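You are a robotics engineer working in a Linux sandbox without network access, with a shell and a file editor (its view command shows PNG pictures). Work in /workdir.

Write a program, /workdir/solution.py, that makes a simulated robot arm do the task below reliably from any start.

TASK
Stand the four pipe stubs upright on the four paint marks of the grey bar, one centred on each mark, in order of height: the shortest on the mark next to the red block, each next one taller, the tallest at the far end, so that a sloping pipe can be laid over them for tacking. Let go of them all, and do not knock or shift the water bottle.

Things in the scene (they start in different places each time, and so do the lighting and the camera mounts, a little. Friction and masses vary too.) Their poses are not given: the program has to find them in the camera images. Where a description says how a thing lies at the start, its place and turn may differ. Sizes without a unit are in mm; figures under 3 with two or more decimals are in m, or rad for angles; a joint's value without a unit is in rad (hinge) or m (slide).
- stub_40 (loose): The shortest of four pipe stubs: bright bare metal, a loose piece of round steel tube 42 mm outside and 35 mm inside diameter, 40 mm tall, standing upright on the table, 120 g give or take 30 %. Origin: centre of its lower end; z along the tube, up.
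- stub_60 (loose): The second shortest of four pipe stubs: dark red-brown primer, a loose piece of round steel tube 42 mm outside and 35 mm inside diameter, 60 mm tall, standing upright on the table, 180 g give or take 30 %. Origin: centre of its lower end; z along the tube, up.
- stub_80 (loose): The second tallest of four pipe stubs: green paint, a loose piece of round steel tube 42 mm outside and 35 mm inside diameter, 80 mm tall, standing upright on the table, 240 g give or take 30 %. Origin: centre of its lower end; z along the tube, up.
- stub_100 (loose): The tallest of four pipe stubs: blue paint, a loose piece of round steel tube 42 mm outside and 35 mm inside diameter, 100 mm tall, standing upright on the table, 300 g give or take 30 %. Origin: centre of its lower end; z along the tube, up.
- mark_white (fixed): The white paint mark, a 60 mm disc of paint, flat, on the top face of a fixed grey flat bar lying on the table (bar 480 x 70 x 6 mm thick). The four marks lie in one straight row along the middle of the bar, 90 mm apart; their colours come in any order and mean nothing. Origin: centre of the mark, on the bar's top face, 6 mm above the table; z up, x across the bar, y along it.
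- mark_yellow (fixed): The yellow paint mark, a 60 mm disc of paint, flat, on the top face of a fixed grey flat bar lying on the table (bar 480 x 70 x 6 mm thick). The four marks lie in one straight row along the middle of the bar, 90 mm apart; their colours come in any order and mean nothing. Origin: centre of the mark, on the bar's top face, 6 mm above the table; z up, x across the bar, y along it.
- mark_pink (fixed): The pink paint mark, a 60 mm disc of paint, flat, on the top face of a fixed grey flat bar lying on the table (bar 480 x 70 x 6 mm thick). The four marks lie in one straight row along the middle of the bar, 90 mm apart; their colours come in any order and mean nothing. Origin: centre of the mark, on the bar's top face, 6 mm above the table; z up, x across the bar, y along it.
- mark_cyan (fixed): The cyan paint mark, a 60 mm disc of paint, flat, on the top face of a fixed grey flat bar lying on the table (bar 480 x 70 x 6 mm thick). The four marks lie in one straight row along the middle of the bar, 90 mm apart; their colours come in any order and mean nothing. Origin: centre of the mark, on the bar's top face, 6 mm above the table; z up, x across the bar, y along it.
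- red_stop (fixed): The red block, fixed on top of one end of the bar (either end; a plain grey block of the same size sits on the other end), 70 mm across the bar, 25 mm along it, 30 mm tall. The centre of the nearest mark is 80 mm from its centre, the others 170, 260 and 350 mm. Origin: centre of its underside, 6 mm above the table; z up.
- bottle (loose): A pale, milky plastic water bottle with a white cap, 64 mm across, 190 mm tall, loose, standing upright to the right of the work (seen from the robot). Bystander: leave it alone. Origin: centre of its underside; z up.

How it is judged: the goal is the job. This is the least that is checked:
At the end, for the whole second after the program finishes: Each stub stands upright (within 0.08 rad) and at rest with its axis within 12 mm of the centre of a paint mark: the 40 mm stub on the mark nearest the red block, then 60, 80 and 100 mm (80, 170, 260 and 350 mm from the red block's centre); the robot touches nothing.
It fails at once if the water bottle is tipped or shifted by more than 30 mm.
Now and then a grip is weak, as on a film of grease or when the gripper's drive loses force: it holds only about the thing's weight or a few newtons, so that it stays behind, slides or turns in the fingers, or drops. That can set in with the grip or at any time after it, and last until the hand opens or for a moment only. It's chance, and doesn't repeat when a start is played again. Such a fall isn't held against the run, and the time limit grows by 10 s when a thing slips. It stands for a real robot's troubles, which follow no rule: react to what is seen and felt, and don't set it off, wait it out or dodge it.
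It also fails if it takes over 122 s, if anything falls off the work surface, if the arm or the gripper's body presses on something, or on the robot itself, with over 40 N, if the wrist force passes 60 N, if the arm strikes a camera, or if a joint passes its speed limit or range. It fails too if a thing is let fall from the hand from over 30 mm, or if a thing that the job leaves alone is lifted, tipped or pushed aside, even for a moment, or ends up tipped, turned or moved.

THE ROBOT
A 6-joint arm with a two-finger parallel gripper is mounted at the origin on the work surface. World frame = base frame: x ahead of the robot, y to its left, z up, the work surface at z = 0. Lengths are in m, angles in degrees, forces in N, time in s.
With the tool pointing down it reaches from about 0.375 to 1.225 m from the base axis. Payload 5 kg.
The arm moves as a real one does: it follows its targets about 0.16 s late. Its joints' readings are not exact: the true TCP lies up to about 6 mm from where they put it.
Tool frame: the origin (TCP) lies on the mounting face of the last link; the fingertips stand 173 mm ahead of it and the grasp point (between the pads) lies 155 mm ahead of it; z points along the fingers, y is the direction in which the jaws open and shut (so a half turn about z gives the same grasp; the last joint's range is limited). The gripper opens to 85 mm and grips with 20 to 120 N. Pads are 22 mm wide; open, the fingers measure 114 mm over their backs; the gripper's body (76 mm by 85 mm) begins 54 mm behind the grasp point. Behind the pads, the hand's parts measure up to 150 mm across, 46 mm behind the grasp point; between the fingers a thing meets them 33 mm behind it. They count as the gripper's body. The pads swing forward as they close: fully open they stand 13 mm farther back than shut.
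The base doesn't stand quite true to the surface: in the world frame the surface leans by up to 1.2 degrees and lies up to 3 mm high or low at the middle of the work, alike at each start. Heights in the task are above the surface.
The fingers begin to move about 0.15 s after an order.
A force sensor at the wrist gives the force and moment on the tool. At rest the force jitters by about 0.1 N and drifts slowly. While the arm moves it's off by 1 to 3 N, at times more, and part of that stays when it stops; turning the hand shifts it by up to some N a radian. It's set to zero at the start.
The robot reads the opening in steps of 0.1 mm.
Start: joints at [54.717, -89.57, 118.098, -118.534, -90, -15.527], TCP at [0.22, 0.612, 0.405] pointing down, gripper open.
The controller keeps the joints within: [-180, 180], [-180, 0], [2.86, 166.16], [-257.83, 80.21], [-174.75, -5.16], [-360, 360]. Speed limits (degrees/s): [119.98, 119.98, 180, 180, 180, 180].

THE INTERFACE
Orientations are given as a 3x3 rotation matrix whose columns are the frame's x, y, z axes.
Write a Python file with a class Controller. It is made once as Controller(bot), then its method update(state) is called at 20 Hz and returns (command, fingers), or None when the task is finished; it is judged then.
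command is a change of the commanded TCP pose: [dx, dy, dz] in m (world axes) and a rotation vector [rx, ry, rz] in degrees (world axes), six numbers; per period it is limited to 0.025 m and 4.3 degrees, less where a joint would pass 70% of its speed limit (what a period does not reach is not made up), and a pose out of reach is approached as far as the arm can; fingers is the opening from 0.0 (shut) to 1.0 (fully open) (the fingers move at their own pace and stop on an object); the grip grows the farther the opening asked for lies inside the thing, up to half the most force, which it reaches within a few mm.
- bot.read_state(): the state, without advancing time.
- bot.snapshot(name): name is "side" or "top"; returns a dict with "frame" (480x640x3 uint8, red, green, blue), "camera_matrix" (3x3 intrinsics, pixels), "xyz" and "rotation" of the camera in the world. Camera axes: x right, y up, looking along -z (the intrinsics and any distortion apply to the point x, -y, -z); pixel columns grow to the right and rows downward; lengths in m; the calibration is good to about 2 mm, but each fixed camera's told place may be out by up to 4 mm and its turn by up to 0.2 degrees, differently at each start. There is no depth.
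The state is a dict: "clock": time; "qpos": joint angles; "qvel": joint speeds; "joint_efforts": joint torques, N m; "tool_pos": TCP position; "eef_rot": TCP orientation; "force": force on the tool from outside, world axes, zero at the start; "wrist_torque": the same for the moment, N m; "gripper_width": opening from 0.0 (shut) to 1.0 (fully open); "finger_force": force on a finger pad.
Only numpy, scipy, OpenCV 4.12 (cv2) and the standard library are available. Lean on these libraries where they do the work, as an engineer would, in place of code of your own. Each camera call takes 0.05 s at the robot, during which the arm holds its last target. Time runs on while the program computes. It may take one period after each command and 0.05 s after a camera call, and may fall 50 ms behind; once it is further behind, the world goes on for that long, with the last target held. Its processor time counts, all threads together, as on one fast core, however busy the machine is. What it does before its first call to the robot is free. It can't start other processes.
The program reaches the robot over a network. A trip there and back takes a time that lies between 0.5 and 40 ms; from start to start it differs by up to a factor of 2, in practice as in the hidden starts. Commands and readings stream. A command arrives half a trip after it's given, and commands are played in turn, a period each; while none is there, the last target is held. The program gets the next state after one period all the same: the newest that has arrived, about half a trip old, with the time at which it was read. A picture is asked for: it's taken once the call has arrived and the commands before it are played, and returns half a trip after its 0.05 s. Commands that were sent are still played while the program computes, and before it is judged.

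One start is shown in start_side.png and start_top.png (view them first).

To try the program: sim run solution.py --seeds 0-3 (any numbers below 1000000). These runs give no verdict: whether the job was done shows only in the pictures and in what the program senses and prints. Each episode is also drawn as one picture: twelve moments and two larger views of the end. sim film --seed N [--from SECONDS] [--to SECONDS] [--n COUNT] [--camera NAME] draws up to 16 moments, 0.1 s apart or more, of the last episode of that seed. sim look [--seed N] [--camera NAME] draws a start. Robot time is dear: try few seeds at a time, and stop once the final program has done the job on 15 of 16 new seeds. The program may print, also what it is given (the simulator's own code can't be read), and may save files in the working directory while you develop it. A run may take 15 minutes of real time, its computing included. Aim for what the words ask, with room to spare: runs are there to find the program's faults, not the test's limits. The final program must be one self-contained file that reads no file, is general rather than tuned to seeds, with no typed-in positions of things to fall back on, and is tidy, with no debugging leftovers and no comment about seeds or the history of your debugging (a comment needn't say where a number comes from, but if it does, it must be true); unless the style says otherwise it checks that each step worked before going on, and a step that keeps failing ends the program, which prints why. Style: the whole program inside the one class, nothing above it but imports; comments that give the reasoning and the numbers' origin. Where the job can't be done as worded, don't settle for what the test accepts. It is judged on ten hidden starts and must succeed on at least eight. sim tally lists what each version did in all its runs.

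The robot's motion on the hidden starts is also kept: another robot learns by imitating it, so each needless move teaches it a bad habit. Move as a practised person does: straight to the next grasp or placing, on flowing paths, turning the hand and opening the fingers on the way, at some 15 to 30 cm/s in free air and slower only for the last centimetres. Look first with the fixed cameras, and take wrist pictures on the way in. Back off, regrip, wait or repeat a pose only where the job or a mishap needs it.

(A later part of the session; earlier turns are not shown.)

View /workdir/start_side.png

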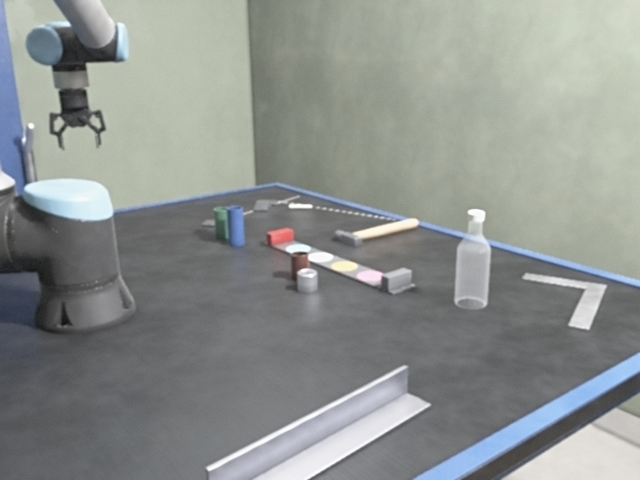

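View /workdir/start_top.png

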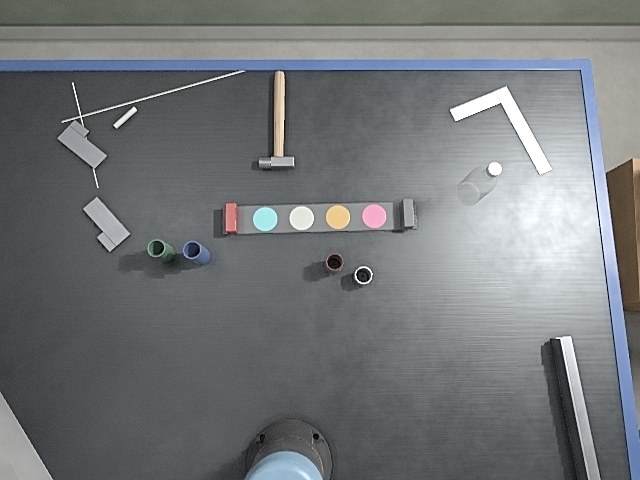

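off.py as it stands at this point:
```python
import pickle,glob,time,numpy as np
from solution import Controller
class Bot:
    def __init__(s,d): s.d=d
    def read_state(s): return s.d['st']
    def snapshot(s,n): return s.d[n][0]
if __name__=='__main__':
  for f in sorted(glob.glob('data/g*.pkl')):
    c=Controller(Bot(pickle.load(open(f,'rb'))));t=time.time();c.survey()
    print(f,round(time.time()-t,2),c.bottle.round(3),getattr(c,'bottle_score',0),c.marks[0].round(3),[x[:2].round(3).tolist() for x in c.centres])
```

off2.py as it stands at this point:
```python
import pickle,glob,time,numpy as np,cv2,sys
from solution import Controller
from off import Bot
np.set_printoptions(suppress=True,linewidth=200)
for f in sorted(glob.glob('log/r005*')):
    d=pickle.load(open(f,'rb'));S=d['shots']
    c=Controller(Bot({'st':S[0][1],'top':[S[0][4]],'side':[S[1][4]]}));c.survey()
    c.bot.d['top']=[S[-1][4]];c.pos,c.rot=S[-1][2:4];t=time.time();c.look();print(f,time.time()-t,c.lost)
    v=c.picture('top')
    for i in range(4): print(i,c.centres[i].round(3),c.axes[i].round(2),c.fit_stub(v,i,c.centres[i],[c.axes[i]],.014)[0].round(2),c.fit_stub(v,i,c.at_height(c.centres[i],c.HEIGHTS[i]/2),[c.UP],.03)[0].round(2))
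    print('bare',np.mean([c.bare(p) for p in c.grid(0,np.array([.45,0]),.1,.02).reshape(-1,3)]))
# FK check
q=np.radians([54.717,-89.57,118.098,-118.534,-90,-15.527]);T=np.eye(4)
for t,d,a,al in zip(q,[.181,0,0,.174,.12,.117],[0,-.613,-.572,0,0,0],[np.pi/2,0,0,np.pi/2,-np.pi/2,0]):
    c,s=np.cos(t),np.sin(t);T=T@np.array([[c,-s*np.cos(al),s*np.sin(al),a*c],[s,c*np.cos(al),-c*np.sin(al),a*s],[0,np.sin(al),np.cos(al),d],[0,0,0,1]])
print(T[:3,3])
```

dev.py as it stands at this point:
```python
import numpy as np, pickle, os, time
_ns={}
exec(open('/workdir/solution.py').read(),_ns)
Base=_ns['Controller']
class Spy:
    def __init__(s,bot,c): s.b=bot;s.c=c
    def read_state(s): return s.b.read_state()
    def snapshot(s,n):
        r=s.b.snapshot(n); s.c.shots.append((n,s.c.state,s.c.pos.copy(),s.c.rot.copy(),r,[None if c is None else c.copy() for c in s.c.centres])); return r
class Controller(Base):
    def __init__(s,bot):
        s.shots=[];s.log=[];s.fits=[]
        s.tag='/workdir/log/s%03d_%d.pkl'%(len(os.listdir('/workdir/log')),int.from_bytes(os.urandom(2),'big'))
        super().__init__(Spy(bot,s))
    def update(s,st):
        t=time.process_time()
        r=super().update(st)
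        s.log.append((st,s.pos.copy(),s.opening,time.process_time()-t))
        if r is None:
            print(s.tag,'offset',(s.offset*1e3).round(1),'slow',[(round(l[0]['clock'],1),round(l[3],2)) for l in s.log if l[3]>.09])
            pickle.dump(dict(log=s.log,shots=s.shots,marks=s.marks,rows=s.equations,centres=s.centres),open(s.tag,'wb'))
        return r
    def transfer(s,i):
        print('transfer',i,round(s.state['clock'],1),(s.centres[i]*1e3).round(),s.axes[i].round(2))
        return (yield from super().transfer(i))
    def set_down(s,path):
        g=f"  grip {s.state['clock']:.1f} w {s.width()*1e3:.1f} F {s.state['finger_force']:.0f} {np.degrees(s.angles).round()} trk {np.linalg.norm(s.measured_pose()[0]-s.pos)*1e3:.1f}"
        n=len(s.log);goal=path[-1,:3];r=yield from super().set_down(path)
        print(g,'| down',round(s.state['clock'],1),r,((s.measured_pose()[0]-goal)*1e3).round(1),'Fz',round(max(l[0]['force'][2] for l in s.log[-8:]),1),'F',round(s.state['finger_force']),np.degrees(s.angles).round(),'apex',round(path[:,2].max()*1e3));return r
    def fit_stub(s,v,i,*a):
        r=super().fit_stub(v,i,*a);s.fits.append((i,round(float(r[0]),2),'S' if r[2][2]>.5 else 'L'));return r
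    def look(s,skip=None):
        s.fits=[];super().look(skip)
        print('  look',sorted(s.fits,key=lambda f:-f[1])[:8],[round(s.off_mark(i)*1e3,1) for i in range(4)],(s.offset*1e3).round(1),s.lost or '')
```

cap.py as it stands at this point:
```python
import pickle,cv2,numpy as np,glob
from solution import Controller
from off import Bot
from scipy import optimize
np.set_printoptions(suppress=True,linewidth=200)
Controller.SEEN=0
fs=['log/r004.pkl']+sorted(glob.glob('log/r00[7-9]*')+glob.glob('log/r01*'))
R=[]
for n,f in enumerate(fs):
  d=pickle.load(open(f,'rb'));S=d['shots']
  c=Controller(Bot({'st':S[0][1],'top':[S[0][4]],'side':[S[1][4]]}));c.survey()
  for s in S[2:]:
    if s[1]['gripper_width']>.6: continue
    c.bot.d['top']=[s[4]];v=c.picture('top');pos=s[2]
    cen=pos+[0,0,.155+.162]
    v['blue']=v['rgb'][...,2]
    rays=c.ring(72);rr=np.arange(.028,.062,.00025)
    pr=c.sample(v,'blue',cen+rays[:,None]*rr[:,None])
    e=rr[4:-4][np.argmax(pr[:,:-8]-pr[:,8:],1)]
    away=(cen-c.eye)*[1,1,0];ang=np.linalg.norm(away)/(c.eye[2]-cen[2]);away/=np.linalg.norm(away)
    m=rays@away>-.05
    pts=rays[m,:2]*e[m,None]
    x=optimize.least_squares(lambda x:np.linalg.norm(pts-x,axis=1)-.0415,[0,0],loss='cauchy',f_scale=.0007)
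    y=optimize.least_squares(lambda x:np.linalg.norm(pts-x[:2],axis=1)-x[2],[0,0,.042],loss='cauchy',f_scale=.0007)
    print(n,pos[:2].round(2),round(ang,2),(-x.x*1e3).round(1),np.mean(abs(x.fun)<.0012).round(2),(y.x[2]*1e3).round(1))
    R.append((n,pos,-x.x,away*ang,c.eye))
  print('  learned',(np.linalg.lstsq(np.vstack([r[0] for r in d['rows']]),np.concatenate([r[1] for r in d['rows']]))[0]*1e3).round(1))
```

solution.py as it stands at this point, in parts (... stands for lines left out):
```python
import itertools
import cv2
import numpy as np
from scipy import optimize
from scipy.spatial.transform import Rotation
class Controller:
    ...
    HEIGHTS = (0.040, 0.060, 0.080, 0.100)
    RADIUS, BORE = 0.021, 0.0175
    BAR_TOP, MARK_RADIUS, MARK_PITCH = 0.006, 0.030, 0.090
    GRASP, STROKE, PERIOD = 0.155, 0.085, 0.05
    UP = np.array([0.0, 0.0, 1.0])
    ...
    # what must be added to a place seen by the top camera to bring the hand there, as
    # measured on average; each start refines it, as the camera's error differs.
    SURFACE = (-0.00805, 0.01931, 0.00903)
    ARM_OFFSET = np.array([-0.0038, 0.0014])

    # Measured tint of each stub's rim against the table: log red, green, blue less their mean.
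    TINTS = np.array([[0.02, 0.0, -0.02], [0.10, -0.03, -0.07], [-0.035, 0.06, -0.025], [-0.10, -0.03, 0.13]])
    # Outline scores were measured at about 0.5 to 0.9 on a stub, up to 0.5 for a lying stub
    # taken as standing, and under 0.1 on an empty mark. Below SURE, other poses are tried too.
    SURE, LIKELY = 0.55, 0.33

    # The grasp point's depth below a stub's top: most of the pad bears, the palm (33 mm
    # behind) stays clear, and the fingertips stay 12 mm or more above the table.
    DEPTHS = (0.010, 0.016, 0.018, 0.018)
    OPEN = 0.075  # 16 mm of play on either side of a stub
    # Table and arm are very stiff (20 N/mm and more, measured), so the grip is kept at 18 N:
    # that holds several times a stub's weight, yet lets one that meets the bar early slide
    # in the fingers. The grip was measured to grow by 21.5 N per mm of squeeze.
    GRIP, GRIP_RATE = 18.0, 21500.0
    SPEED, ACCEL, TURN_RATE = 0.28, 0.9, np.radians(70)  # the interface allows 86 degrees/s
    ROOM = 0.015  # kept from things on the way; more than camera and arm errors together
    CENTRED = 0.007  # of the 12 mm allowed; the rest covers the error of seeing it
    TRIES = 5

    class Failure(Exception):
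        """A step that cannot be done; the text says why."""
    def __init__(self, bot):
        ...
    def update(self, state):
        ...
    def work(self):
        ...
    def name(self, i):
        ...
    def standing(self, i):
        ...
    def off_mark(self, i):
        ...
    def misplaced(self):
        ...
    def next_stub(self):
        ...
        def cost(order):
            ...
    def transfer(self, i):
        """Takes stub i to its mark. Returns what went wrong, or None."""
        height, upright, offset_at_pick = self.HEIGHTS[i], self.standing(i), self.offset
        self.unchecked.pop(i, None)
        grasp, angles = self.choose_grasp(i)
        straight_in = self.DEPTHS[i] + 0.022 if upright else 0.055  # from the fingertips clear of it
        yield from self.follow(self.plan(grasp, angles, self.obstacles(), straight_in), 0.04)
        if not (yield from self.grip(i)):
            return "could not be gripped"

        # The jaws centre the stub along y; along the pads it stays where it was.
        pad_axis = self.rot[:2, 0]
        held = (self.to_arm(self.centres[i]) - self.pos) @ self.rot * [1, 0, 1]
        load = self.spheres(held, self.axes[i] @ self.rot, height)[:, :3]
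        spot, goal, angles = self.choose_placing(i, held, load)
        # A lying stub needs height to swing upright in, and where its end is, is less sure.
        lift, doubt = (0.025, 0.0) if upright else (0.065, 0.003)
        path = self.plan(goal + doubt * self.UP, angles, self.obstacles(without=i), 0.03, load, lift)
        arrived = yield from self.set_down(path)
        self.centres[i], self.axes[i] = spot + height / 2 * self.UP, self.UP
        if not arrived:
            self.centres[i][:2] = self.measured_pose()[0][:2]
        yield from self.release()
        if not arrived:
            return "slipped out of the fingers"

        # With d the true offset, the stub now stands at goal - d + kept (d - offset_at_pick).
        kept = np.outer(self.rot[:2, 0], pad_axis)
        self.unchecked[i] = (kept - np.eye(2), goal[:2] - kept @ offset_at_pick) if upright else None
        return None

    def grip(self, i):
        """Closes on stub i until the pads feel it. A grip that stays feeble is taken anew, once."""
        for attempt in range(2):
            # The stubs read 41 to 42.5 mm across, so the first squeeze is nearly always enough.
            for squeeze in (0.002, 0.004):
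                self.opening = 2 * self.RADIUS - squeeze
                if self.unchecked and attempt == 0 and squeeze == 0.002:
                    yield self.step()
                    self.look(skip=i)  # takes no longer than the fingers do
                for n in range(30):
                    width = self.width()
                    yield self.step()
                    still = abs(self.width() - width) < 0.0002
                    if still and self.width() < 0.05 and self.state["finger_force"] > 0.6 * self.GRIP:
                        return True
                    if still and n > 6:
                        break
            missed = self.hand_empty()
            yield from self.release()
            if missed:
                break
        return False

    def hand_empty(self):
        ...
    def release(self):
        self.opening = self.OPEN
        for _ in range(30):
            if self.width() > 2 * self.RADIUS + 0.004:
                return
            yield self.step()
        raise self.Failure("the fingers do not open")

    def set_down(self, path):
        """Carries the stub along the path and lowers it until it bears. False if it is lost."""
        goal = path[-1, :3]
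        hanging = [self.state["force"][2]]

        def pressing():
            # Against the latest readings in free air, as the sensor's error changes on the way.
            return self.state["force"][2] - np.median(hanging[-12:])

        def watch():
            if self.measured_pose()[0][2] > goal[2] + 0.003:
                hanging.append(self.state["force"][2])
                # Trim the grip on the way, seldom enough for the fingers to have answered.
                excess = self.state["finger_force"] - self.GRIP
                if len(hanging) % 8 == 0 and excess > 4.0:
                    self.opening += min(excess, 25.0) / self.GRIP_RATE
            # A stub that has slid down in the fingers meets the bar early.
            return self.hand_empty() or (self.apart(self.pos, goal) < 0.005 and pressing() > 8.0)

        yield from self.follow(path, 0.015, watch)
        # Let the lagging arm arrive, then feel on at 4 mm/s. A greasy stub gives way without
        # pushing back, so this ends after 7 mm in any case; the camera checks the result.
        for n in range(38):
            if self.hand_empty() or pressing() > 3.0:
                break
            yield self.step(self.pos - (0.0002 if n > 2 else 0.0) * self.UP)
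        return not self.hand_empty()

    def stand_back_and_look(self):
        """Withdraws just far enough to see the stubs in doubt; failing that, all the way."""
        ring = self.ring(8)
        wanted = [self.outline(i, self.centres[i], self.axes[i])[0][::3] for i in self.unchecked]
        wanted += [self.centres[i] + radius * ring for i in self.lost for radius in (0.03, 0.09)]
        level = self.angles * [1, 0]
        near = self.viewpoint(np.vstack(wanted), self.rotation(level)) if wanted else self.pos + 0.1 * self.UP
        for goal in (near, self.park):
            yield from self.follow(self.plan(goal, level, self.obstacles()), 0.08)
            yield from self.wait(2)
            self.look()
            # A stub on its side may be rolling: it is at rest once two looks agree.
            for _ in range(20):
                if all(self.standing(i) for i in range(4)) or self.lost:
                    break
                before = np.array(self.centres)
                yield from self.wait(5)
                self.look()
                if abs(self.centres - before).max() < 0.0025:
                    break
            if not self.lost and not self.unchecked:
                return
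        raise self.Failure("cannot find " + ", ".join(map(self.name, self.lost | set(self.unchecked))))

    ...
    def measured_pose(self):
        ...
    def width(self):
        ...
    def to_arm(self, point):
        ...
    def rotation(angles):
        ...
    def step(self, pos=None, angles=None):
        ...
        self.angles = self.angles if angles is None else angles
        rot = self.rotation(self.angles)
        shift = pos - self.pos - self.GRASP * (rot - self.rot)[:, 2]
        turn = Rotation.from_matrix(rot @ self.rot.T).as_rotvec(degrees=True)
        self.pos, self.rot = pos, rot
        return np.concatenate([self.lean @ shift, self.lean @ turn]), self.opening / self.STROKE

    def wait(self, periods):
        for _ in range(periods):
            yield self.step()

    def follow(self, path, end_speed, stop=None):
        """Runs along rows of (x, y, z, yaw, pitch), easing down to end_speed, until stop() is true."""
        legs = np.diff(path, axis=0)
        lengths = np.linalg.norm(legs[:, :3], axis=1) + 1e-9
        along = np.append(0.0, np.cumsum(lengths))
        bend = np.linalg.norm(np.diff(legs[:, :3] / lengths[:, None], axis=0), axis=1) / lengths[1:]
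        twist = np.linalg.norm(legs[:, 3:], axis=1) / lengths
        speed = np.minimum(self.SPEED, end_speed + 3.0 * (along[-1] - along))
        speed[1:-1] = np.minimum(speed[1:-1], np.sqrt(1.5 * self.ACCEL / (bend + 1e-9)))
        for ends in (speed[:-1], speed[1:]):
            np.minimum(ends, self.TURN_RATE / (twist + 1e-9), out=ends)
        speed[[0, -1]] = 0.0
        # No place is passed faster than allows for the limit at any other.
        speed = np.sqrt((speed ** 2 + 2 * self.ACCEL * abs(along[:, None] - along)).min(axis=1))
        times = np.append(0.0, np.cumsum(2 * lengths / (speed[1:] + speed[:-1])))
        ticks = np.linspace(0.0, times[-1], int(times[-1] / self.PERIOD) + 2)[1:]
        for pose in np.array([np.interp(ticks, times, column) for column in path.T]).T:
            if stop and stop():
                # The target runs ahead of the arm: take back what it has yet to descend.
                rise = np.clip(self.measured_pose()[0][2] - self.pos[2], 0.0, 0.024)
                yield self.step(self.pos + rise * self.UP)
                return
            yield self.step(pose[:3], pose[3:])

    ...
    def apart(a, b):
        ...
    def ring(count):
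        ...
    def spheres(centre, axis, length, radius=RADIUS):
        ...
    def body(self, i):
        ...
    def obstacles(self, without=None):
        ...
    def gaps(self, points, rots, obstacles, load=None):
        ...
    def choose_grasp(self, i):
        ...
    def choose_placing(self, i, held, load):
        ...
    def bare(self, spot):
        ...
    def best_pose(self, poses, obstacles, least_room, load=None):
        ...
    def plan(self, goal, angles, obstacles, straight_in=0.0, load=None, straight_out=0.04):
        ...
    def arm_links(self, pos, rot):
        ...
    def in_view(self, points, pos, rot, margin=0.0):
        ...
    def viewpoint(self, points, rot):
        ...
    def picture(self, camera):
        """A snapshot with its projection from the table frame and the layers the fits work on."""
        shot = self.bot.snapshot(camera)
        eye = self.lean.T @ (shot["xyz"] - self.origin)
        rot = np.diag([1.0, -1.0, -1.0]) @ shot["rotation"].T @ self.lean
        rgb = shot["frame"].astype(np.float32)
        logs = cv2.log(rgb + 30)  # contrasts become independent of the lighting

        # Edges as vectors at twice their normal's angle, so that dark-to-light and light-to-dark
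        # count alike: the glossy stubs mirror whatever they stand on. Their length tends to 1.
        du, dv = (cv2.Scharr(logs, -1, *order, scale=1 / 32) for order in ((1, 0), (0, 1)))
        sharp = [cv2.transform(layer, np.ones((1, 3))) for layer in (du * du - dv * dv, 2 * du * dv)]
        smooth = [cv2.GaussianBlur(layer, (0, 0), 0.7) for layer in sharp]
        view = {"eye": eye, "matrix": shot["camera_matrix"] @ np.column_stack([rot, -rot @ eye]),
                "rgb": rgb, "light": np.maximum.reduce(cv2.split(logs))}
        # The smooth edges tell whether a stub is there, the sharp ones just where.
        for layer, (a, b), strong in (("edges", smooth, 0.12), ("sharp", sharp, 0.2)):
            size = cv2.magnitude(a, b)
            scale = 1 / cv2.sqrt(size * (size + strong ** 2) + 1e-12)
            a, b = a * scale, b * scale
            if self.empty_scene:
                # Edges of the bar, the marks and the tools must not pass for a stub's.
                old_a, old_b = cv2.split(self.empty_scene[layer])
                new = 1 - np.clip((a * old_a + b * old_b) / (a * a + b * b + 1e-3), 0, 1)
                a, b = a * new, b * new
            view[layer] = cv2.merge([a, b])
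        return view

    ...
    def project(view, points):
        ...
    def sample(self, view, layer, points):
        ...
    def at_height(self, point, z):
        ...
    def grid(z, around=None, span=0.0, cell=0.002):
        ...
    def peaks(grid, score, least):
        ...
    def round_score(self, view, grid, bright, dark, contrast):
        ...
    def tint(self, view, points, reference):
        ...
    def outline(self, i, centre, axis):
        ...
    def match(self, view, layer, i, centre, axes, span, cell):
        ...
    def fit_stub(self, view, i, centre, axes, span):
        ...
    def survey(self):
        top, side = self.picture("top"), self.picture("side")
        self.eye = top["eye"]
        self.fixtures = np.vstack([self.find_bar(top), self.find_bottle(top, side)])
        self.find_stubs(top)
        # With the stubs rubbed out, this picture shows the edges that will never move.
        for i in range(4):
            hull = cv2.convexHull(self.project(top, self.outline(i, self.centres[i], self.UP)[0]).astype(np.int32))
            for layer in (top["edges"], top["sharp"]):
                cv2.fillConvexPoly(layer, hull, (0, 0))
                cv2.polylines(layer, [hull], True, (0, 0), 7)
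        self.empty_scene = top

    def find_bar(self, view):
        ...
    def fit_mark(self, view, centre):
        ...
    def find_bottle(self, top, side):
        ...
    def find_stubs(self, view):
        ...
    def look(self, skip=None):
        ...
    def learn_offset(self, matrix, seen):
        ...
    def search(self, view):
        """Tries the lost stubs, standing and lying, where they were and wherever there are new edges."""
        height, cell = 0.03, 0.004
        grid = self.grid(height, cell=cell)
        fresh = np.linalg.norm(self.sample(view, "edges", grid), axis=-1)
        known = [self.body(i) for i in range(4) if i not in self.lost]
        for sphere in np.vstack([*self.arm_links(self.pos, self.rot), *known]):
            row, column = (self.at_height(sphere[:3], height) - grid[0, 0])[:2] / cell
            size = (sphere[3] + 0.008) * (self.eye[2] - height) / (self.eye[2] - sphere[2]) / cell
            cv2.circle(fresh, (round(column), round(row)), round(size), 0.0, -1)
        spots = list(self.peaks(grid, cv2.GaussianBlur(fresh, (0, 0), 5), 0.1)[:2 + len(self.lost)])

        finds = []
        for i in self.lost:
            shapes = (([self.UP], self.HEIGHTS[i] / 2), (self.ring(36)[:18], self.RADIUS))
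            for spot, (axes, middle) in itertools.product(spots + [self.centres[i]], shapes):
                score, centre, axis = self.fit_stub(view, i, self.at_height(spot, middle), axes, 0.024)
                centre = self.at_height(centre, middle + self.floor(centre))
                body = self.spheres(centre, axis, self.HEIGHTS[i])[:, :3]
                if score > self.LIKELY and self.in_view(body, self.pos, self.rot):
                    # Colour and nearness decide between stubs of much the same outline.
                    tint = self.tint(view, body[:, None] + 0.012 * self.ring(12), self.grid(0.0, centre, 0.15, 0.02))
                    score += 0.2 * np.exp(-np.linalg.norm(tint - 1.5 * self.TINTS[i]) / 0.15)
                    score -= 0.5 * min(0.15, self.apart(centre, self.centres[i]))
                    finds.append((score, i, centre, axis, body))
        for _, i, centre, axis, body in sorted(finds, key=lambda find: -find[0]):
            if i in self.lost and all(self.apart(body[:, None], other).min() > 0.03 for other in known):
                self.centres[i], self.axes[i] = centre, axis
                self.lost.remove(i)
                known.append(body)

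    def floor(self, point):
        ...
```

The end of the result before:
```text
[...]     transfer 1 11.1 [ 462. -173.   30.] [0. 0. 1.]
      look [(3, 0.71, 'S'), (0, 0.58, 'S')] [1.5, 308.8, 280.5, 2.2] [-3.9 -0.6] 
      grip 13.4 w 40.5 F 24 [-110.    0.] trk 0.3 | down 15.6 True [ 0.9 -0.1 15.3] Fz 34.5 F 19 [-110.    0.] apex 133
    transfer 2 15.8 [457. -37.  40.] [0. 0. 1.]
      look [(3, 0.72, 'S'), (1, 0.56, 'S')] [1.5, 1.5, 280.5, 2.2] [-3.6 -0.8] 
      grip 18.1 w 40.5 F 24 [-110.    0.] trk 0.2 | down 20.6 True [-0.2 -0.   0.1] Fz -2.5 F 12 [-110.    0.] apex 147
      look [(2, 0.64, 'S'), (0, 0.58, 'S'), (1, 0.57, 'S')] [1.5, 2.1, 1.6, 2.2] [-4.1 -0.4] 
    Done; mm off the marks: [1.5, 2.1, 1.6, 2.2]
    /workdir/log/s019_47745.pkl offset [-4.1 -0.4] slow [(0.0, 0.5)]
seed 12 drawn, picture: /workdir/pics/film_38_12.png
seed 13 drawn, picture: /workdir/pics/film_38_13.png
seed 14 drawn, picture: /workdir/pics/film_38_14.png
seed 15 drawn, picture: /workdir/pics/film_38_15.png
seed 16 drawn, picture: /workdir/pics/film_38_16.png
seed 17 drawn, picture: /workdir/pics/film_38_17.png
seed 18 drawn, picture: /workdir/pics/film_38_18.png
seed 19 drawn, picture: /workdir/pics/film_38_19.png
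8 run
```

```bash
cd /workdir; cat > z.py <<'E'
import pickle,numpy as np
def show(f,a,b):
    d=pickle.load(open('log/'+f+'.pkl','rb'));print(f)
    for st,p,o,t in d['log']:
        if a<st['clock']<b: print(f"  {st['clock']:.2f} z {(st['tool_pos'][2]-.155)*1e3:.1f} cmd {o*1e3:.2f} w {st['gripper_width']*85:.1f} F {st['finger_force']:.1f}",st['force'].round(1))
show('s015_48085',2.9,3.8);show('s015_48085',13.1,13.9);show('s016_33188',12.9,13.8);show('s015_49689',8.3,9.1)
show('s015_58160',15.4,16.1);show('s015_1859',15.9,16.7);show('s019_47745',15.2,15.9)
E
python3 z.py
```

```text
s015_48085
  2.93 z 83.0 cmd 40.00 w 53.7 F 0.0 [-0.1  0.2 -0.2]
  2.98 z 82.9 cmd 40.00 w 46.2 F 0.0 [-0.1  0.1 -0.2]
  3.03 z 83.1 cmd 40.00 w 41.1 F 44.6 [-0.4  0.4 10. ]
  3.08 z 83.2 cmd 40.00 w 41.0 F 48.2 [-1.5  0.3  7.3]
  3.13 z 83.2 cmd 40.00 w 41.0 F 48.2 [-1.4  0.3  7.3]
  3.18 z 83.2 cmd 40.00 w 41.0 F 40.2 [ 0.5 -0.6  0.6]
  3.23 z 83.3 cmd 40.00 w 40.5 F 23.7 [ 0.2  0.3 -2.5]
  3.28 z 84.2 cmd 40.00 w 40.5 F 22.9 [ 0.5  0.4 -2.9]
  3.33 z 86.5 cmd 40.00 w 40.5 F 21.3 [ 0.4  0.2 -2.5]
  3.38 z 90.5 cmd 40.00 w 40.5 F 15.3 [ 0.4  1.4 -2.6]
  3.43 z 96.1 cmd 40.00 w 40.5 F 12.7 [ 0.2  1.2 -1.2]
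  3.48 z 102.7 cmd 40.00 w 40.5 F 10.2 [-0.1  0.3 -1. ]
  3.53 z 109.5 cmd 40.00 w 40.5 F 7.5 [-0.6  0.8 -0.5]
  3.58 z 116.3 cmd 40.00 w 40.3 F 6.2 [-1.2  1.5 -0.4]
  3.63 z 122.8 cmd 40.00 w 40.0 F 0.0 [-2.3  1.1 -1.2]
  3.68 z 128.7 cmd 75.00 w 40.0 F 0.0 [-0.8  1.2 -0.4]
  3.73 z 134.0 cmd 75.00 w 40.0 F 0.0 [ 1.6 -0.6  0.3]
  3.78 z 138.0 cmd 75.00 w 40.0 F 0.0 [ 3.2 -0.3  0.6]
s015_48085
  13.12 z 44.0 cmd 40.00 w 41.0 F 18.4 [-4.2  2.4 18.9]
  13.17 z 44.2 cmd 40.00 w 40.7 F 30.0 [-1.3  1.1  6.9]
  13.22 z 44.2 cmd 40.00 w 40.7 F 30.1 [-1.5  1.   7.4]
  13.27 z 44.2 cmd 40.00 w 40.7 F 30.1 [-1.6  1.   7.4]
  13.32 z 44.2 cmd 40.00 w 40.5 F 22.3 [-0.6  0.5 -0.1]
  13.37 z 44.3 cmd 40.00 w 40.5 F 23.4 [-0.3  0.7 -2.2]
  13.42 z 45.3 cmd 40.00 w 40.5 F 15.7 [-0.6  0.3 -2.5]
  13.47 z 47.6 cmd 40.00 w 40.7 F 10.3 [ 0.3 -0.5 -2.6]
  13.52 z 51.6 cmd 40.00 w 40.7 F 8.9 [-0.4 -0.2 -1.5]
  13.57 z 57.4 cmd 40.00 w 40.7 F 7.4 [-0.3 -0.2 -1.9]
  13.62 z 64.3 cmd 40.00 w 40.7 F 5.7 [-0.9 -0.1 -1.1]
  13.67 z 71.8 cmd 40.00 w 40.5 F 5.3 [-1.1  0.2 -1.2]
  13.72 z 79.6 cmd 40.00 w 40.0 F 0.0 [-1.6 -1.3  0.1]
  13.77 z 87.3 cmd 75.00 w 40.0 F 0.0 [-2.4  0.4  0.4]
  13.82 z 94.5 cmd 75.00 w 40.0 F 0.0 [ 0.8  0.2 -0.1]
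  13.87 z 100.2 cmd 75.00 w 40.0 F 0.0 [ 1.5 -1.5  1.5]
s016_33188
  12.93 z 83.7 cmd 40.00 w 44.8 F 0.0 [-0.  -0.1  0.1]
  12.97 z 83.9 cmd 40.00 w 41.2 F 54.8 [-1.7  0.6 10.5]
  13.03 z 83.9 cmd 40.00 w 41.1 F 56.1 [-1.5  0.5  9.3]
  13.07 z 83.9 cmd 40.00 w 41.1 F 56.1 [-1.8  0.7  9.4]
  13.12 z 84.0 cmd 40.00 w 41.1 F 55.9 [-1.2  0.6  7.2]
  13.18 z 84.2 cmd 40.00 w 41.1 F 55.0 [-0.1 -0.3 -2. ]
  13.22 z 85.1 cmd 40.00 w 42.1 F 18.7 [-0.   0.1 -2.1]
  13.28 z 87.7 cmd 40.00 w 41.4 F 2.6 [-0.4  0.2 -0.9]
  13.32 z 91.9 cmd 40.00 w 40.8 F 5.1 [ 0.2 -0.2 -1.2]
  13.38 z 97.7 cmd 40.00 w 40.7 F 5.1 [-0.8  0.1 -1.8]
  13.43 z 103.9 cmd 40.00 w 40.5 F 7.6 [-2.   0.4 -1.1]
  13.47 z 109.9 cmd 40.00 w 40.5 F 8.2 [-2.3  0.9  0.3]
  13.53 z 115.4 cmd 40.00 w 40.3 F 8.3 [-1.9  0.9  0.9]
  13.57 z 120.0 cmd 40.00 w 40.0 F 0.5 [-2.9  0.7  1.2]
  13.62 z 123.5 cmd 40.00 w 40.0 F 0.0 [-1.4 -0.   1.2]
  13.68 z 125.6 cmd 75.00 w 40.0 F 0.0 [-0.4 -0.2  1.6]
  13.72 z 126.3 cmd 75.00 w 40.0 F 0.0 [ 1.8 -0.1  1.1]
  13.78 z 126.2 cmd 75.00 w 40.0 F 0.0 [ 1.9 -0.9 -0.2]
s015_49689
  8.32 z 83.6 cmd 40.00 w 40.8 F 7.5 [-0.7 -1.8  2. ]
  8.37 z 83.7 cmd 40.00 w 40.5 F 25.1 [-1.8  0.3  4.9]
  8.42 z 83.7 cmd 40.00 w 40.5 F 25.1 [-1.9  0.   5.3]
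  8.47 z 83.7 cmd 40.00 w 40.5 F 25.1 [-1.8  0.2  5.5]
  8.52 z 83.7 cmd 40.00 w 40.5 F 24.2 [0.4 0.9 0.6]
  8.57 z 84.0 cmd 40.00 w 40.5 F 24.4 [-0.6 -0.1 -3.1]
  8.62 z 85.1 cmd 40.00 w 40.5 F 24.0 [-0.7  0.5 -3. ]
  8.67 z 87.6 cmd 40.00 w 40.4 F 23.0 [-0.7  0.5 -3.7]
  8.72 z 92.0 cmd 40.00 w 40.4 F 21.3 [-0.   0.7 -3.5]
  8.77 z 98.3 cmd 40.00 w 40.4 F 18.9 [-0.9  0.1 -2.6]
  8.82 z 106.6 cmd 40.00 w 40.3 F 15.7 [-1.9  1.3 -3.5]
  8.87 z 116.1 cmd 40.00 w 40.3 F 8.7 [-2.1  0.8 -0.6]
  8.92 z 126.3 cmd 40.00 w 40.0 F 0.0 [-1.4  0.7  0.5]
  8.97 z 136.3 cmd 75.00 w 40.0 F 0.0 [-1.6  1.5  1.1]
  9.02 z 145.2 cmd 75.00 w 40.0 F 0.0 [ 0.4 -0.6  0.9]
  9.07 z 151.9 cmd 75.00 w 40.0 F 0.0 [ 0.7 -1.9  1.9]
s015_58160
  15.45 z 109.9 cmd 40.48 w 40.5 F 17.6 [ 0.4  0.5 -2.9]
  15.50 z 104.4 cmd 40.48 w 40.5 F 17.6 [ 0.2 -0.1 -1.9]
  15.55 z 99.5 cmd 40.48 w 40.5 F 17.6 [ 0.3 -0.4 -2.1]
  15.60 z 95.3 cmd 40.48 w 40.5 F 17.6 [ 0.   0.4 -2.4]
  15.65 z 91.5 cmd 40.48 w 40.5 F 17.6 [ 0.   0.4 -1.4]
  15.70 z 89.5 cmd 40.48 w 40.5 F 25.1 [-12.2   3.5  50.8]
  15.75 z 87.8 cmd 75.00 w 40.5 F 27.7 [-13.9   3.8  56.2]
  15.80 z 86.1 cmd 75.00 w 40.7 F 28.6 [-13.7   3.8  55.6]
  15.85 z 86.1 cmd 75.00 w 40.5 F 21.9 [-0.7 -0.  17.1]
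  15.90 z 86.7 cmd 75.00 w 40.5 F 19.2 [-0.2  0.5 -2.5]
  15.95 z 87.5 cmd 75.00 w 41.1 F 3.9 [ 0.2 -0.4 -1.7]
  16.00 z 88.4 cmd 75.00 w 47.6 F 0.0 [-0.  -0.5  0.4]
  16.05 z 88.9 cmd 75.00 w 54.9 F 0.0 [ 0.  -0.1  0.3]
s015_1859
  15.91 z 130.3 cmd 40.58 w 40.7 F 12.6 [-0.1  1.8 -3.3]
  15.96 z 124.2 cmd 40.58 w 40.7 F 12.6 [ 0.2  1.3 -2.5]
  16.01 z 118.2 cmd 40.58 w 40.7 F 12.6 [ 1.   1.6 -3.3]
  16.06 z 112.3 cmd 40.58 w 40.7 F 12.6 [ 0.2  0.6 -3.6]
  16.11 z 106.9 cmd 40.58 w 40.7 F 12.6 [ 0.4  0.7 -3.4]
  16.16 z 102.1 cmd 40.58 w 40.7 F 12.6 [-0.   0.2 -3.8]
  16.21 z 97.8 cmd 40.58 w 40.7 F 12.6 [ 0.3  0.2 -3.1]
  16.26 z 94.1 cmd 40.58 w 40.7 F 16.4 [-8.  -5.3 30.7]
  16.31 z 92.3 cmd 75.00 w 40.7 F 20.2 [-11.2  -2.2  42.8]
  16.36 z 90.5 cmd 75.00 w 40.7 F 22.6 [-12.8   0.   46.5]
  16.41 z 90.4 cmd 75.00 w 40.7 F 16.9 [-1.  -0.5 11.7]
  16.46 z 91.0 cmd 75.00 w 40.7 F 14.8 [-0.9  0.4 -4.4]
  16.51 z 91.9 cmd 75.00 w 41.2 F 0.8 [-0.7  0.1 -1. ]
  16.56 z 92.9 cmd 75.00 w 47.7 F 0.0 [-0.2  0.4  0.9]
  16.61 z 93.5 cmd 75.00 w 55.1 F 0.0 [-0.4  0.3  0.4]
  16.66 z 93.8 cmd 75.00 w 62.3 F 0.0 [-0.2  0.3  0. ]
s019_47745
  15.25 z 77.3 cmd 40.57 w 40.7 F 15.0 [ 0.3  1.1 -1.3]
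  15.30 z 71.4 cmd 40.57 w 40.7 F 15.0 [ 0.   0.4 -2.5]
  15.35 z 66.1 cmd 40.57 w 40.7 F 15.0 [ 0.1  0.4 -3. ]
  15.40 z 61.4 cmd 40.57 w 40.7 F 15.0 [ 0.   0.  -2.6]
  15.45 z 57.4 cmd 40.57 w 40.7 F 15.0 [ 0.4  0.5 -2.9]
  15.50 z 53.9 cmd 40.57 w 40.7 F 18.1 [-11.1   2.1  34.5]
  15.55 z 51.9 cmd 75.00 w 40.7 F 19.1 [-10.    2.1  40.1]
  15.60 z 50.0 cmd 75.00 w 40.7 F 20.1 [-9.8  2.2 38.9]
  15.65 z 50.2 cmd 75.00 w 40.7 F 14.4 [ 1.4  0.2 -0.8]
  15.70 z 51.0 cmd 75.00 w 40.7 F 14.3 [-0.4  0.  -1.9]
  15.75 z 52.1 cmd 75.00 w 42.1 F 0.0 [0. 0. 0.]
  15.80 z 52.9 cmd 75.00 w 49.0 F 0.0 [-0.   0.1 -0.1]
  15.85 z 53.4 cmd 75.00 w 56.2 F 0.0 [0.1 0.4 0.1]
```

```bash
cd /workdir; python3 - <<'E'
s=open('solution.py').read()
def rep(a,b,new):
    global s
    i=s.index(a);j=s.index(b,i);s=s[:i]+new+s[j:]
def sub(a,b):
    global s
    assert a in s,a
    s=s.replace(a,b)
rep("    # Table and arm are very stiff","    SPEED, ACCEL",'''    FIRM = 12.0  # N on a pad; with the friction measured, about 1, it holds six times the heaviest stub
''')
sub('''> 0.6 * self.GRIP''','> self.FIRM')
sub('''            # The stubs read 41 to 42.5 mm across, so the first squeeze is nearly always enough.
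''','''            # The first squeeze was measured to give 20 to 56 N, so the second is seldom needed.
''')
sub("(0.025, 0.0) if upright else (0.065, 0.003)","(0.025, 0.0) if upright else (0.065, 0.006)")
sub('''        path = self.plan(goal + doubt * self.UP, angles, self.obstacles(without=i), 0.03, load, lift)
        arrived = yield from self.set_down(path)
''','''        path = self.plan(goal + doubt * self.UP, angles, self.obstacles(without=i), self.SLIDE, load, lift)
        arrived = yield from self.set_down(path, goal[2])
''')
sub('''    OPEN = 0.075''','''    SLIDE = 0.032  # the longest overlap of pad and stub: one that slides farther falls out
    OPEN = 0.075''')
rep("    def set_down","    def stand_back",'''    def set_down(self, path, rest_height):
        """Carries the stub along the path and lowers it until it bears. False if it is lost.

        Bar and arm are so stiff (about 20 N/mm, measured) that a stub hanging 3 mm lower than
        thought could pass the wrist's limit. The pads give it away: their force is steady in
        a carry, but was measured to fall by 1.5 % for each mm the stub slides. After any such
        change the whole way down is felt, otherwise only the last of it.
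        """
        goal, hanging = path[-1, :3], [self.state["force"][2]]
        lift_off = self.measured_pose()[0][2] + 0.0015
        pads, lifted, slid = self.state["finger_force"], False, False

        def pressing():
            # Against the latest readings in free air, as the sensor's error changes on the way.
            return self.state["force"][2] - np.median(hanging[-12:])

        def watch():
            nonlocal pads, lifted, slid
            height = self.measured_pose()[0][2]
            lifted = lifted or height > lift_off
            if not lifted:
                pads = self.state["finger_force"]
            elif height > goal[2] + 0.002:
                hanging.append(self.state["force"][2])
                slid = slid or abs(self.state["finger_force"] - pads) > 0.03 * pads
            landing = self.apart(self.pos, goal) < 0.003 and self.pos[2] < goal[2] + self.SLIDE + 0.008
            return self.hand_empty() or (lifted and landing and (slid or pressing() > 8.0))

        yield from self.follow(path, 0.015, watch)
        # Let the lagging arm arrive, then feel on at 7 mm/s. A greasy stub gives way without
        # pushing back, so this ends 6 mm too low in any case; the camera checks the result.
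        for n in itertools.count():
            if self.hand_empty() or pressing() > 3.0 or self.pos[2] < rest_height - 0.006:
                break
            lower = np.append(self.pos[:2] + 0.3 * (goal - self.pos)[:2], self.pos[2] - 0.00035)
            yield self.step(lower if n > 2 else None, path[-1, 3:] if n > 2 else None)
        yield self.halt()
        return not self.hand_empty()

''')
rep("                # The target runs ahead","                return\n            yield self.step(pose",'''                yield self.halt()
''')
sub('''    def wait(self, periods):''','''    def halt(self):
        """The command to stop: the target runs ahead, so it takes back what is yet to be descended."""
        rise = np.clip(self.measured_pose()[0][2] - self.pos[2], 0.0, 0.024)
        return self.step(self.pos + rise * self.UP)

    def wait(self, periods):''')
# vision
rep("            a, b = a * scale, b * scale","        return view",'''            view[layer] = cv2.merge([a * scale, b * scale])
''')
sub('''            for layer in (top["edges"], top["sharp"]):
                cv2.fillConvexPoly(layer, hull, (0, 0))
                cv2.polylines(layer, [hull], True, (0, 0), 7)
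''','''            cv2.fillConvexPoly(top["edges"], hull, (0, 0))
            cv2.polylines(top["edges"], [hull], True, (0, 0), 7)
''')
sub('''        fresh = np.linalg.norm(self.sample(view, "edges", grid), axis=-1)
''','''        # Edges of the bar, the marks and the tools must not pass for a stub's: take them out.
        edges, old = view["edges"], self.empty_scene["edges"]
        share = (edges * old).sum(axis=-1) / ((edges * edges).sum(axis=-1) + 1e-3)
        view["new"] = edges * (1 - share.clip(0, 1))[..., None]
        fresh = np.linalg.norm(self.sample(view, "new", grid), axis=-1)
''')
sub('''                if score > self.LIKELY and self.in_view(body, self.pos, self.rot):''','''                new = self.match(view, "new", i, centre, [axis], 0.002, 0.002)[0]
                if score > self.LIKELY and new > 0.25 and self.in_view(body, self.pos, self.rot):''')
sub("score -= 0.5 * min(0.15, self.apart(centre, self.centres[i]))","score -= 2 * min(0.05, self.apart(centre, self.centres[i]))")
rep("    # Outline scores were","\n    # The grasp point's depth",'''    # Outline scores were measured at 0.55 to 0.95 on a stub and under 0.45 on an empty mark.
    # Below SURE, other places and poses are tried too.
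    SURE, LIKELY = 0.55, 0.42
''')
open('solution.py','w').write(s)
d=open('dev.py').read()
d=d.replace("def set_down(s,path):","def set_down(s,path,h):").replace("super().set_down(path)","super().set_down(path,h)")
d=d.replace("'apex',","'pads',[round(l[0]['finger_force'],1) for l in s.log[n+3:n+9]],np.round(np.percentile([l[0]['finger_force'] for l in s.log[n+7:-6]] or [0],[0,100]),1),'apex',")
open('dev.py','w').write(d)
E
cat > off3.py <<'E'
import pickle,glob,time,numpy as np,cv2,sys
from solution import Controller
from off import Bot
np.set_printoptions(suppress=True,linewidth=200)
sc=[]
for f in ['log/r004.pkl']+sorted(glob.glob('log/r00[7-9]*')+glob.glob('log/r01*')+glob.glob('log/s*')):
    d=pickle.load(open(f,'rb'));S=d['shots']
    c=Controller(Bot({'st':S[0][1],'top':[S[0][4]],'side':[S[1][4]]}));c.survey();o=[]
    for s in S[2:]:
        c.bot.d['top']=[s[4]];c.pos,c.rot=s[2:4];v=c.picture('top');r=[]
        for i in range(4):
            p=c.marks[i]+c.HEIGHTS[i]/2*c.UP
            if c.apart(s[5][i],p)<.02 and c.apart(c.pos,p)>.03 and c.in_view(c.outline(i,p,c.UP)[0],c.pos,c.rot):
                x=c.fit_stub(v,i,p,[c.UP],.014);r.append(f"{i}:{x[0]:.2f}@{c.apart(x[1],p)*1e3:.1f}");sc.append(x[0])
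        o.append(' '.join(r))
    print(f,' | '.join(x for x in o if x))
print(np.sort(sc)[:10])
E
python3 off3.py; python3 off2.py
```

```text
log/r004.pkl 2:0.79@8.5 | 1:0.80@2.1 2:0.82@1.0 3:0.79@2.1 | 0:0.83@0.5 1:0.81@2.1 2:0.81@1.0 3:0.80@2.2
log/r007_12101.pkl 0:0.90@7.6 | 0:0.89@7.6 | 0:0.89@7.6 1:0.76@2.1 3:0.79@2.2 | 2:0.85@2.0 3:0.80@2.2
log/r007_19981.pkl 2:0.87@4.0 3:0.78@1.0 | 1:0.81@1.6 2:0.87@4.0 3:0.77@1.0 | 0:0.86@3.0 1:0.80@1.8 2:0.87@4.0 3:0.76@0.5
log/r007_33872.pkl 0:0.86@1.0 | 0:0.86@1.1 | 0:0.87@1.1 2:0.80@3.6 | 0:0.85@1.1 2:0.65@4.0 | 0:0.86@1.0 | 0:0.87@1.1 1:0.83@1.5 2:0.79@2.7 3:0.63@1.4
log/r007_7066.pkl 3:0.77@9.9 | 1:0.80@3.5 3:0.77@10.5 | 0:0.89@1.5 3:0.77@10.5 | 0:0.89@1.5 | 0:0.89@1.5 1:0.77@3.4 2:0.60@2.2 3:0.78@1.4 | 0:0.89@1.5 1:0.77@3.2 2:0.56@2.2 3:0.80@1.4
log/r009_34361.pkl 3:0.74@4.6 | 2:0.86@3.2 3:0.82@4.5 | 0:0.91@2.1 2:0.86@2.7 3:0.82@4.5 | 0:0.91@2.1 1:0.73@2.5
log/r009_56007.pkl 1:0.84@3.6 | 1:0.83@3.6 | 1:0.83@3.6 | 1:0.85@3.6 2:0.85@0.7 | 0:0.83@2.7 1:0.85@3.6 2:0.86@1.1 | 0:0.84@2.1 1:0.84@3.6 2:0.85@0.7 3:0.83@2.1
log/r010_6300.pkl 1:0.75@3.9 | 1:0.77@3.5 3:0.84@0.5 | 2:0.83@3.5 3:0.83@0.5 | 0:0.86@1.1 1:0.80@3.4 2:0.83@3.5 3:0.83@0.5
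log/r012_35857.pkl 0:0.91@6.9 | 0:0.90@6.9 | 0:0.91@6.9 1:0.71@1.6 2:0.80@3.2 | 0:0.88@6.9 1:0.71@1.6 2:0.78@2.5 | 0:0.86@7.4 1:0.71@5.6 2:0.78@3.0 3:0.82@3.6
log/s015_1859.pkl 0:0.81@1.8 | 0:0.83@1.1 1:0.71@1.6 | 0:0.81@1.8 1:0.79@2.1 3:0.83@1.5 | 0:0.81@1.8 1:0.78@2.2 2:0.83@2.7
log/s015_48085.pkl 3:0.81@1.8 | 3:0.83@1.8 | 3:0.64@1.4 | 0:0.89@3.5 1:0.78@2.5 3:0.84@1.4 | 2:0.85@2.1 3:0.83@1.8
log/s015_49689.pkl 0:0.71@2.1 | 0:0.71@2.1 | 0:0.68@2.1 3:0.37@10.5 | 1:0.75@2.5 3:0.61@3.2 | 3:0.58@3.0 | 0:0.83@10.6 1:0.76@2.5 2:0.85@2.1 3:0.59@3.0 | 0:0.77@2.1 1:0.75@2.5 2:0.86@2.1 3:0.59@3.0
log/s015_58160.pkl 0:0.88@7.1 1:0.74@4.3 | 3:0.73@2.5 | 3:0.74@3.0 | 3:0.78@3.0 | 1:0.77@3.6 2:0.84@3.5 3:0.78@2.7 | 0:0.78@18.0 1:0.77@3.6 2:0.84@3.5 3:0.79@3.0 | 0:0.81@5.0 1:0.77@3.6 2:0.84@3.5 3:0.78@3.0
log/s016_33188.pkl 1:0.78@0.5 | 1:0.78@0.5 | 1:0.77@0.7 | 1:0.78@0.5 3:0.80@6.3 | 2:0.83@1.1 3:0.80@6.3 | 0:0.89@1.1 1:0.76@0.7 2:0.84@1.4 3:0.80@6.3
log/s017_9590.pkl 3:0.59@6.5 | 3:0.71@3.4 | 1:0.79@2.9 | 0:0.86@0.5 1:0.76@3.9 2:0.79@1.6 3:0.73@3.6
log/s019_47745.pkl 0:0.86@1.6 3:0.85@2.2 | 1:0.73@1.5 3:0.85@1.8 | 0:0.86@1.6 1:0.73@2.1 2:0.76@1.1
[0.36869731 0.56070864 0.58499289 0.58648457 0.58919982 0.58974376 0.59623791 0.60563073 0.63054228 0.64256056]
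log/r005_16696.pkl 1.6441528797149658 set()
0 [0.403 0.364 0.021] [0.98 0.21 0.  ] 0.66 0.46
1 [ 0.501 -0.345  0.021] [-0.93  0.37  0.  ] 0.62 0.23
2 [0.421 0.071 0.021] [0.85 0.53 0.  ] 0.63 0.32
3 [ 0.47  -0.045  0.021] [-0.98  0.17  0.  ] 0.71 0.31
bare 0.24793388429752067
log/r005_4974.pkl 1.8949005603790283 set()
0 [0.441 0.104 0.021] [0.98 0.17 0.  ] 0.58 0.47
1 [ 0.48  -0.226  0.021] [-0.95  0.31  0.  ] 0.69 0.31
2 [0.45  0.263 0.021] [0.88 0.47 0.  ] 0.65 0.32
3 [ 0.466 -0.091  0.021] [-0.98  0.21  0.  ] 0.71 0.26
bare 0.4380165289256198
[-0.22022108 -0.61246362  0.40381487]
```

```bash
cd /workdir; cat > z.py <<'E'
import pickle,glob,time,numpy as np,cv2,sys
from solution import Controller
from off import Bot
ims=[]
for f,ks in (('s015_49689',(4,5)),('s017_9590',(2,)),('s015_48085',(5,))):
    d=pickle.load(open('log/'+f+'.pkl','rb'));S=d['shots']
    c=Controller(Bot({'st':S[0][1],'top':[S[0][4]],'side':[S[1][4]]}));c.survey()
    for k in ks:
        s=S[k];im=cv2.resize(s[4]['frame'][:,:,::-1],None,fx=3,fy=3,interpolation=cv2.INTER_CUBIC);v=c.empty_scene
        m=np.zeros(im.shape[:2],np.uint8)
        for q in np.vstack(c.arm_links(s[2],s[3])):
            u=c.project(v,q[:3])*3+1;r=3*482*q[3]/np.linalg.norm(q[:3]-c.eye);cv2.circle(m,tuple(u.astype(int).tolist()),int(r),1,-1)
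        cv2.drawContours(im,cv2.findContours(m,cv2.RETR_LIST,cv2.CHAIN_APPROX_NONE)[0],-1,(0,0,255))
        ims.append(im[400:1150,500:1480])
cv2.imwrite('z.png',np.vstack([np.hstack(ims[:2]),np.hstack(ims[2:])]))
E
python3 z.py
```

View /workdir/z.png

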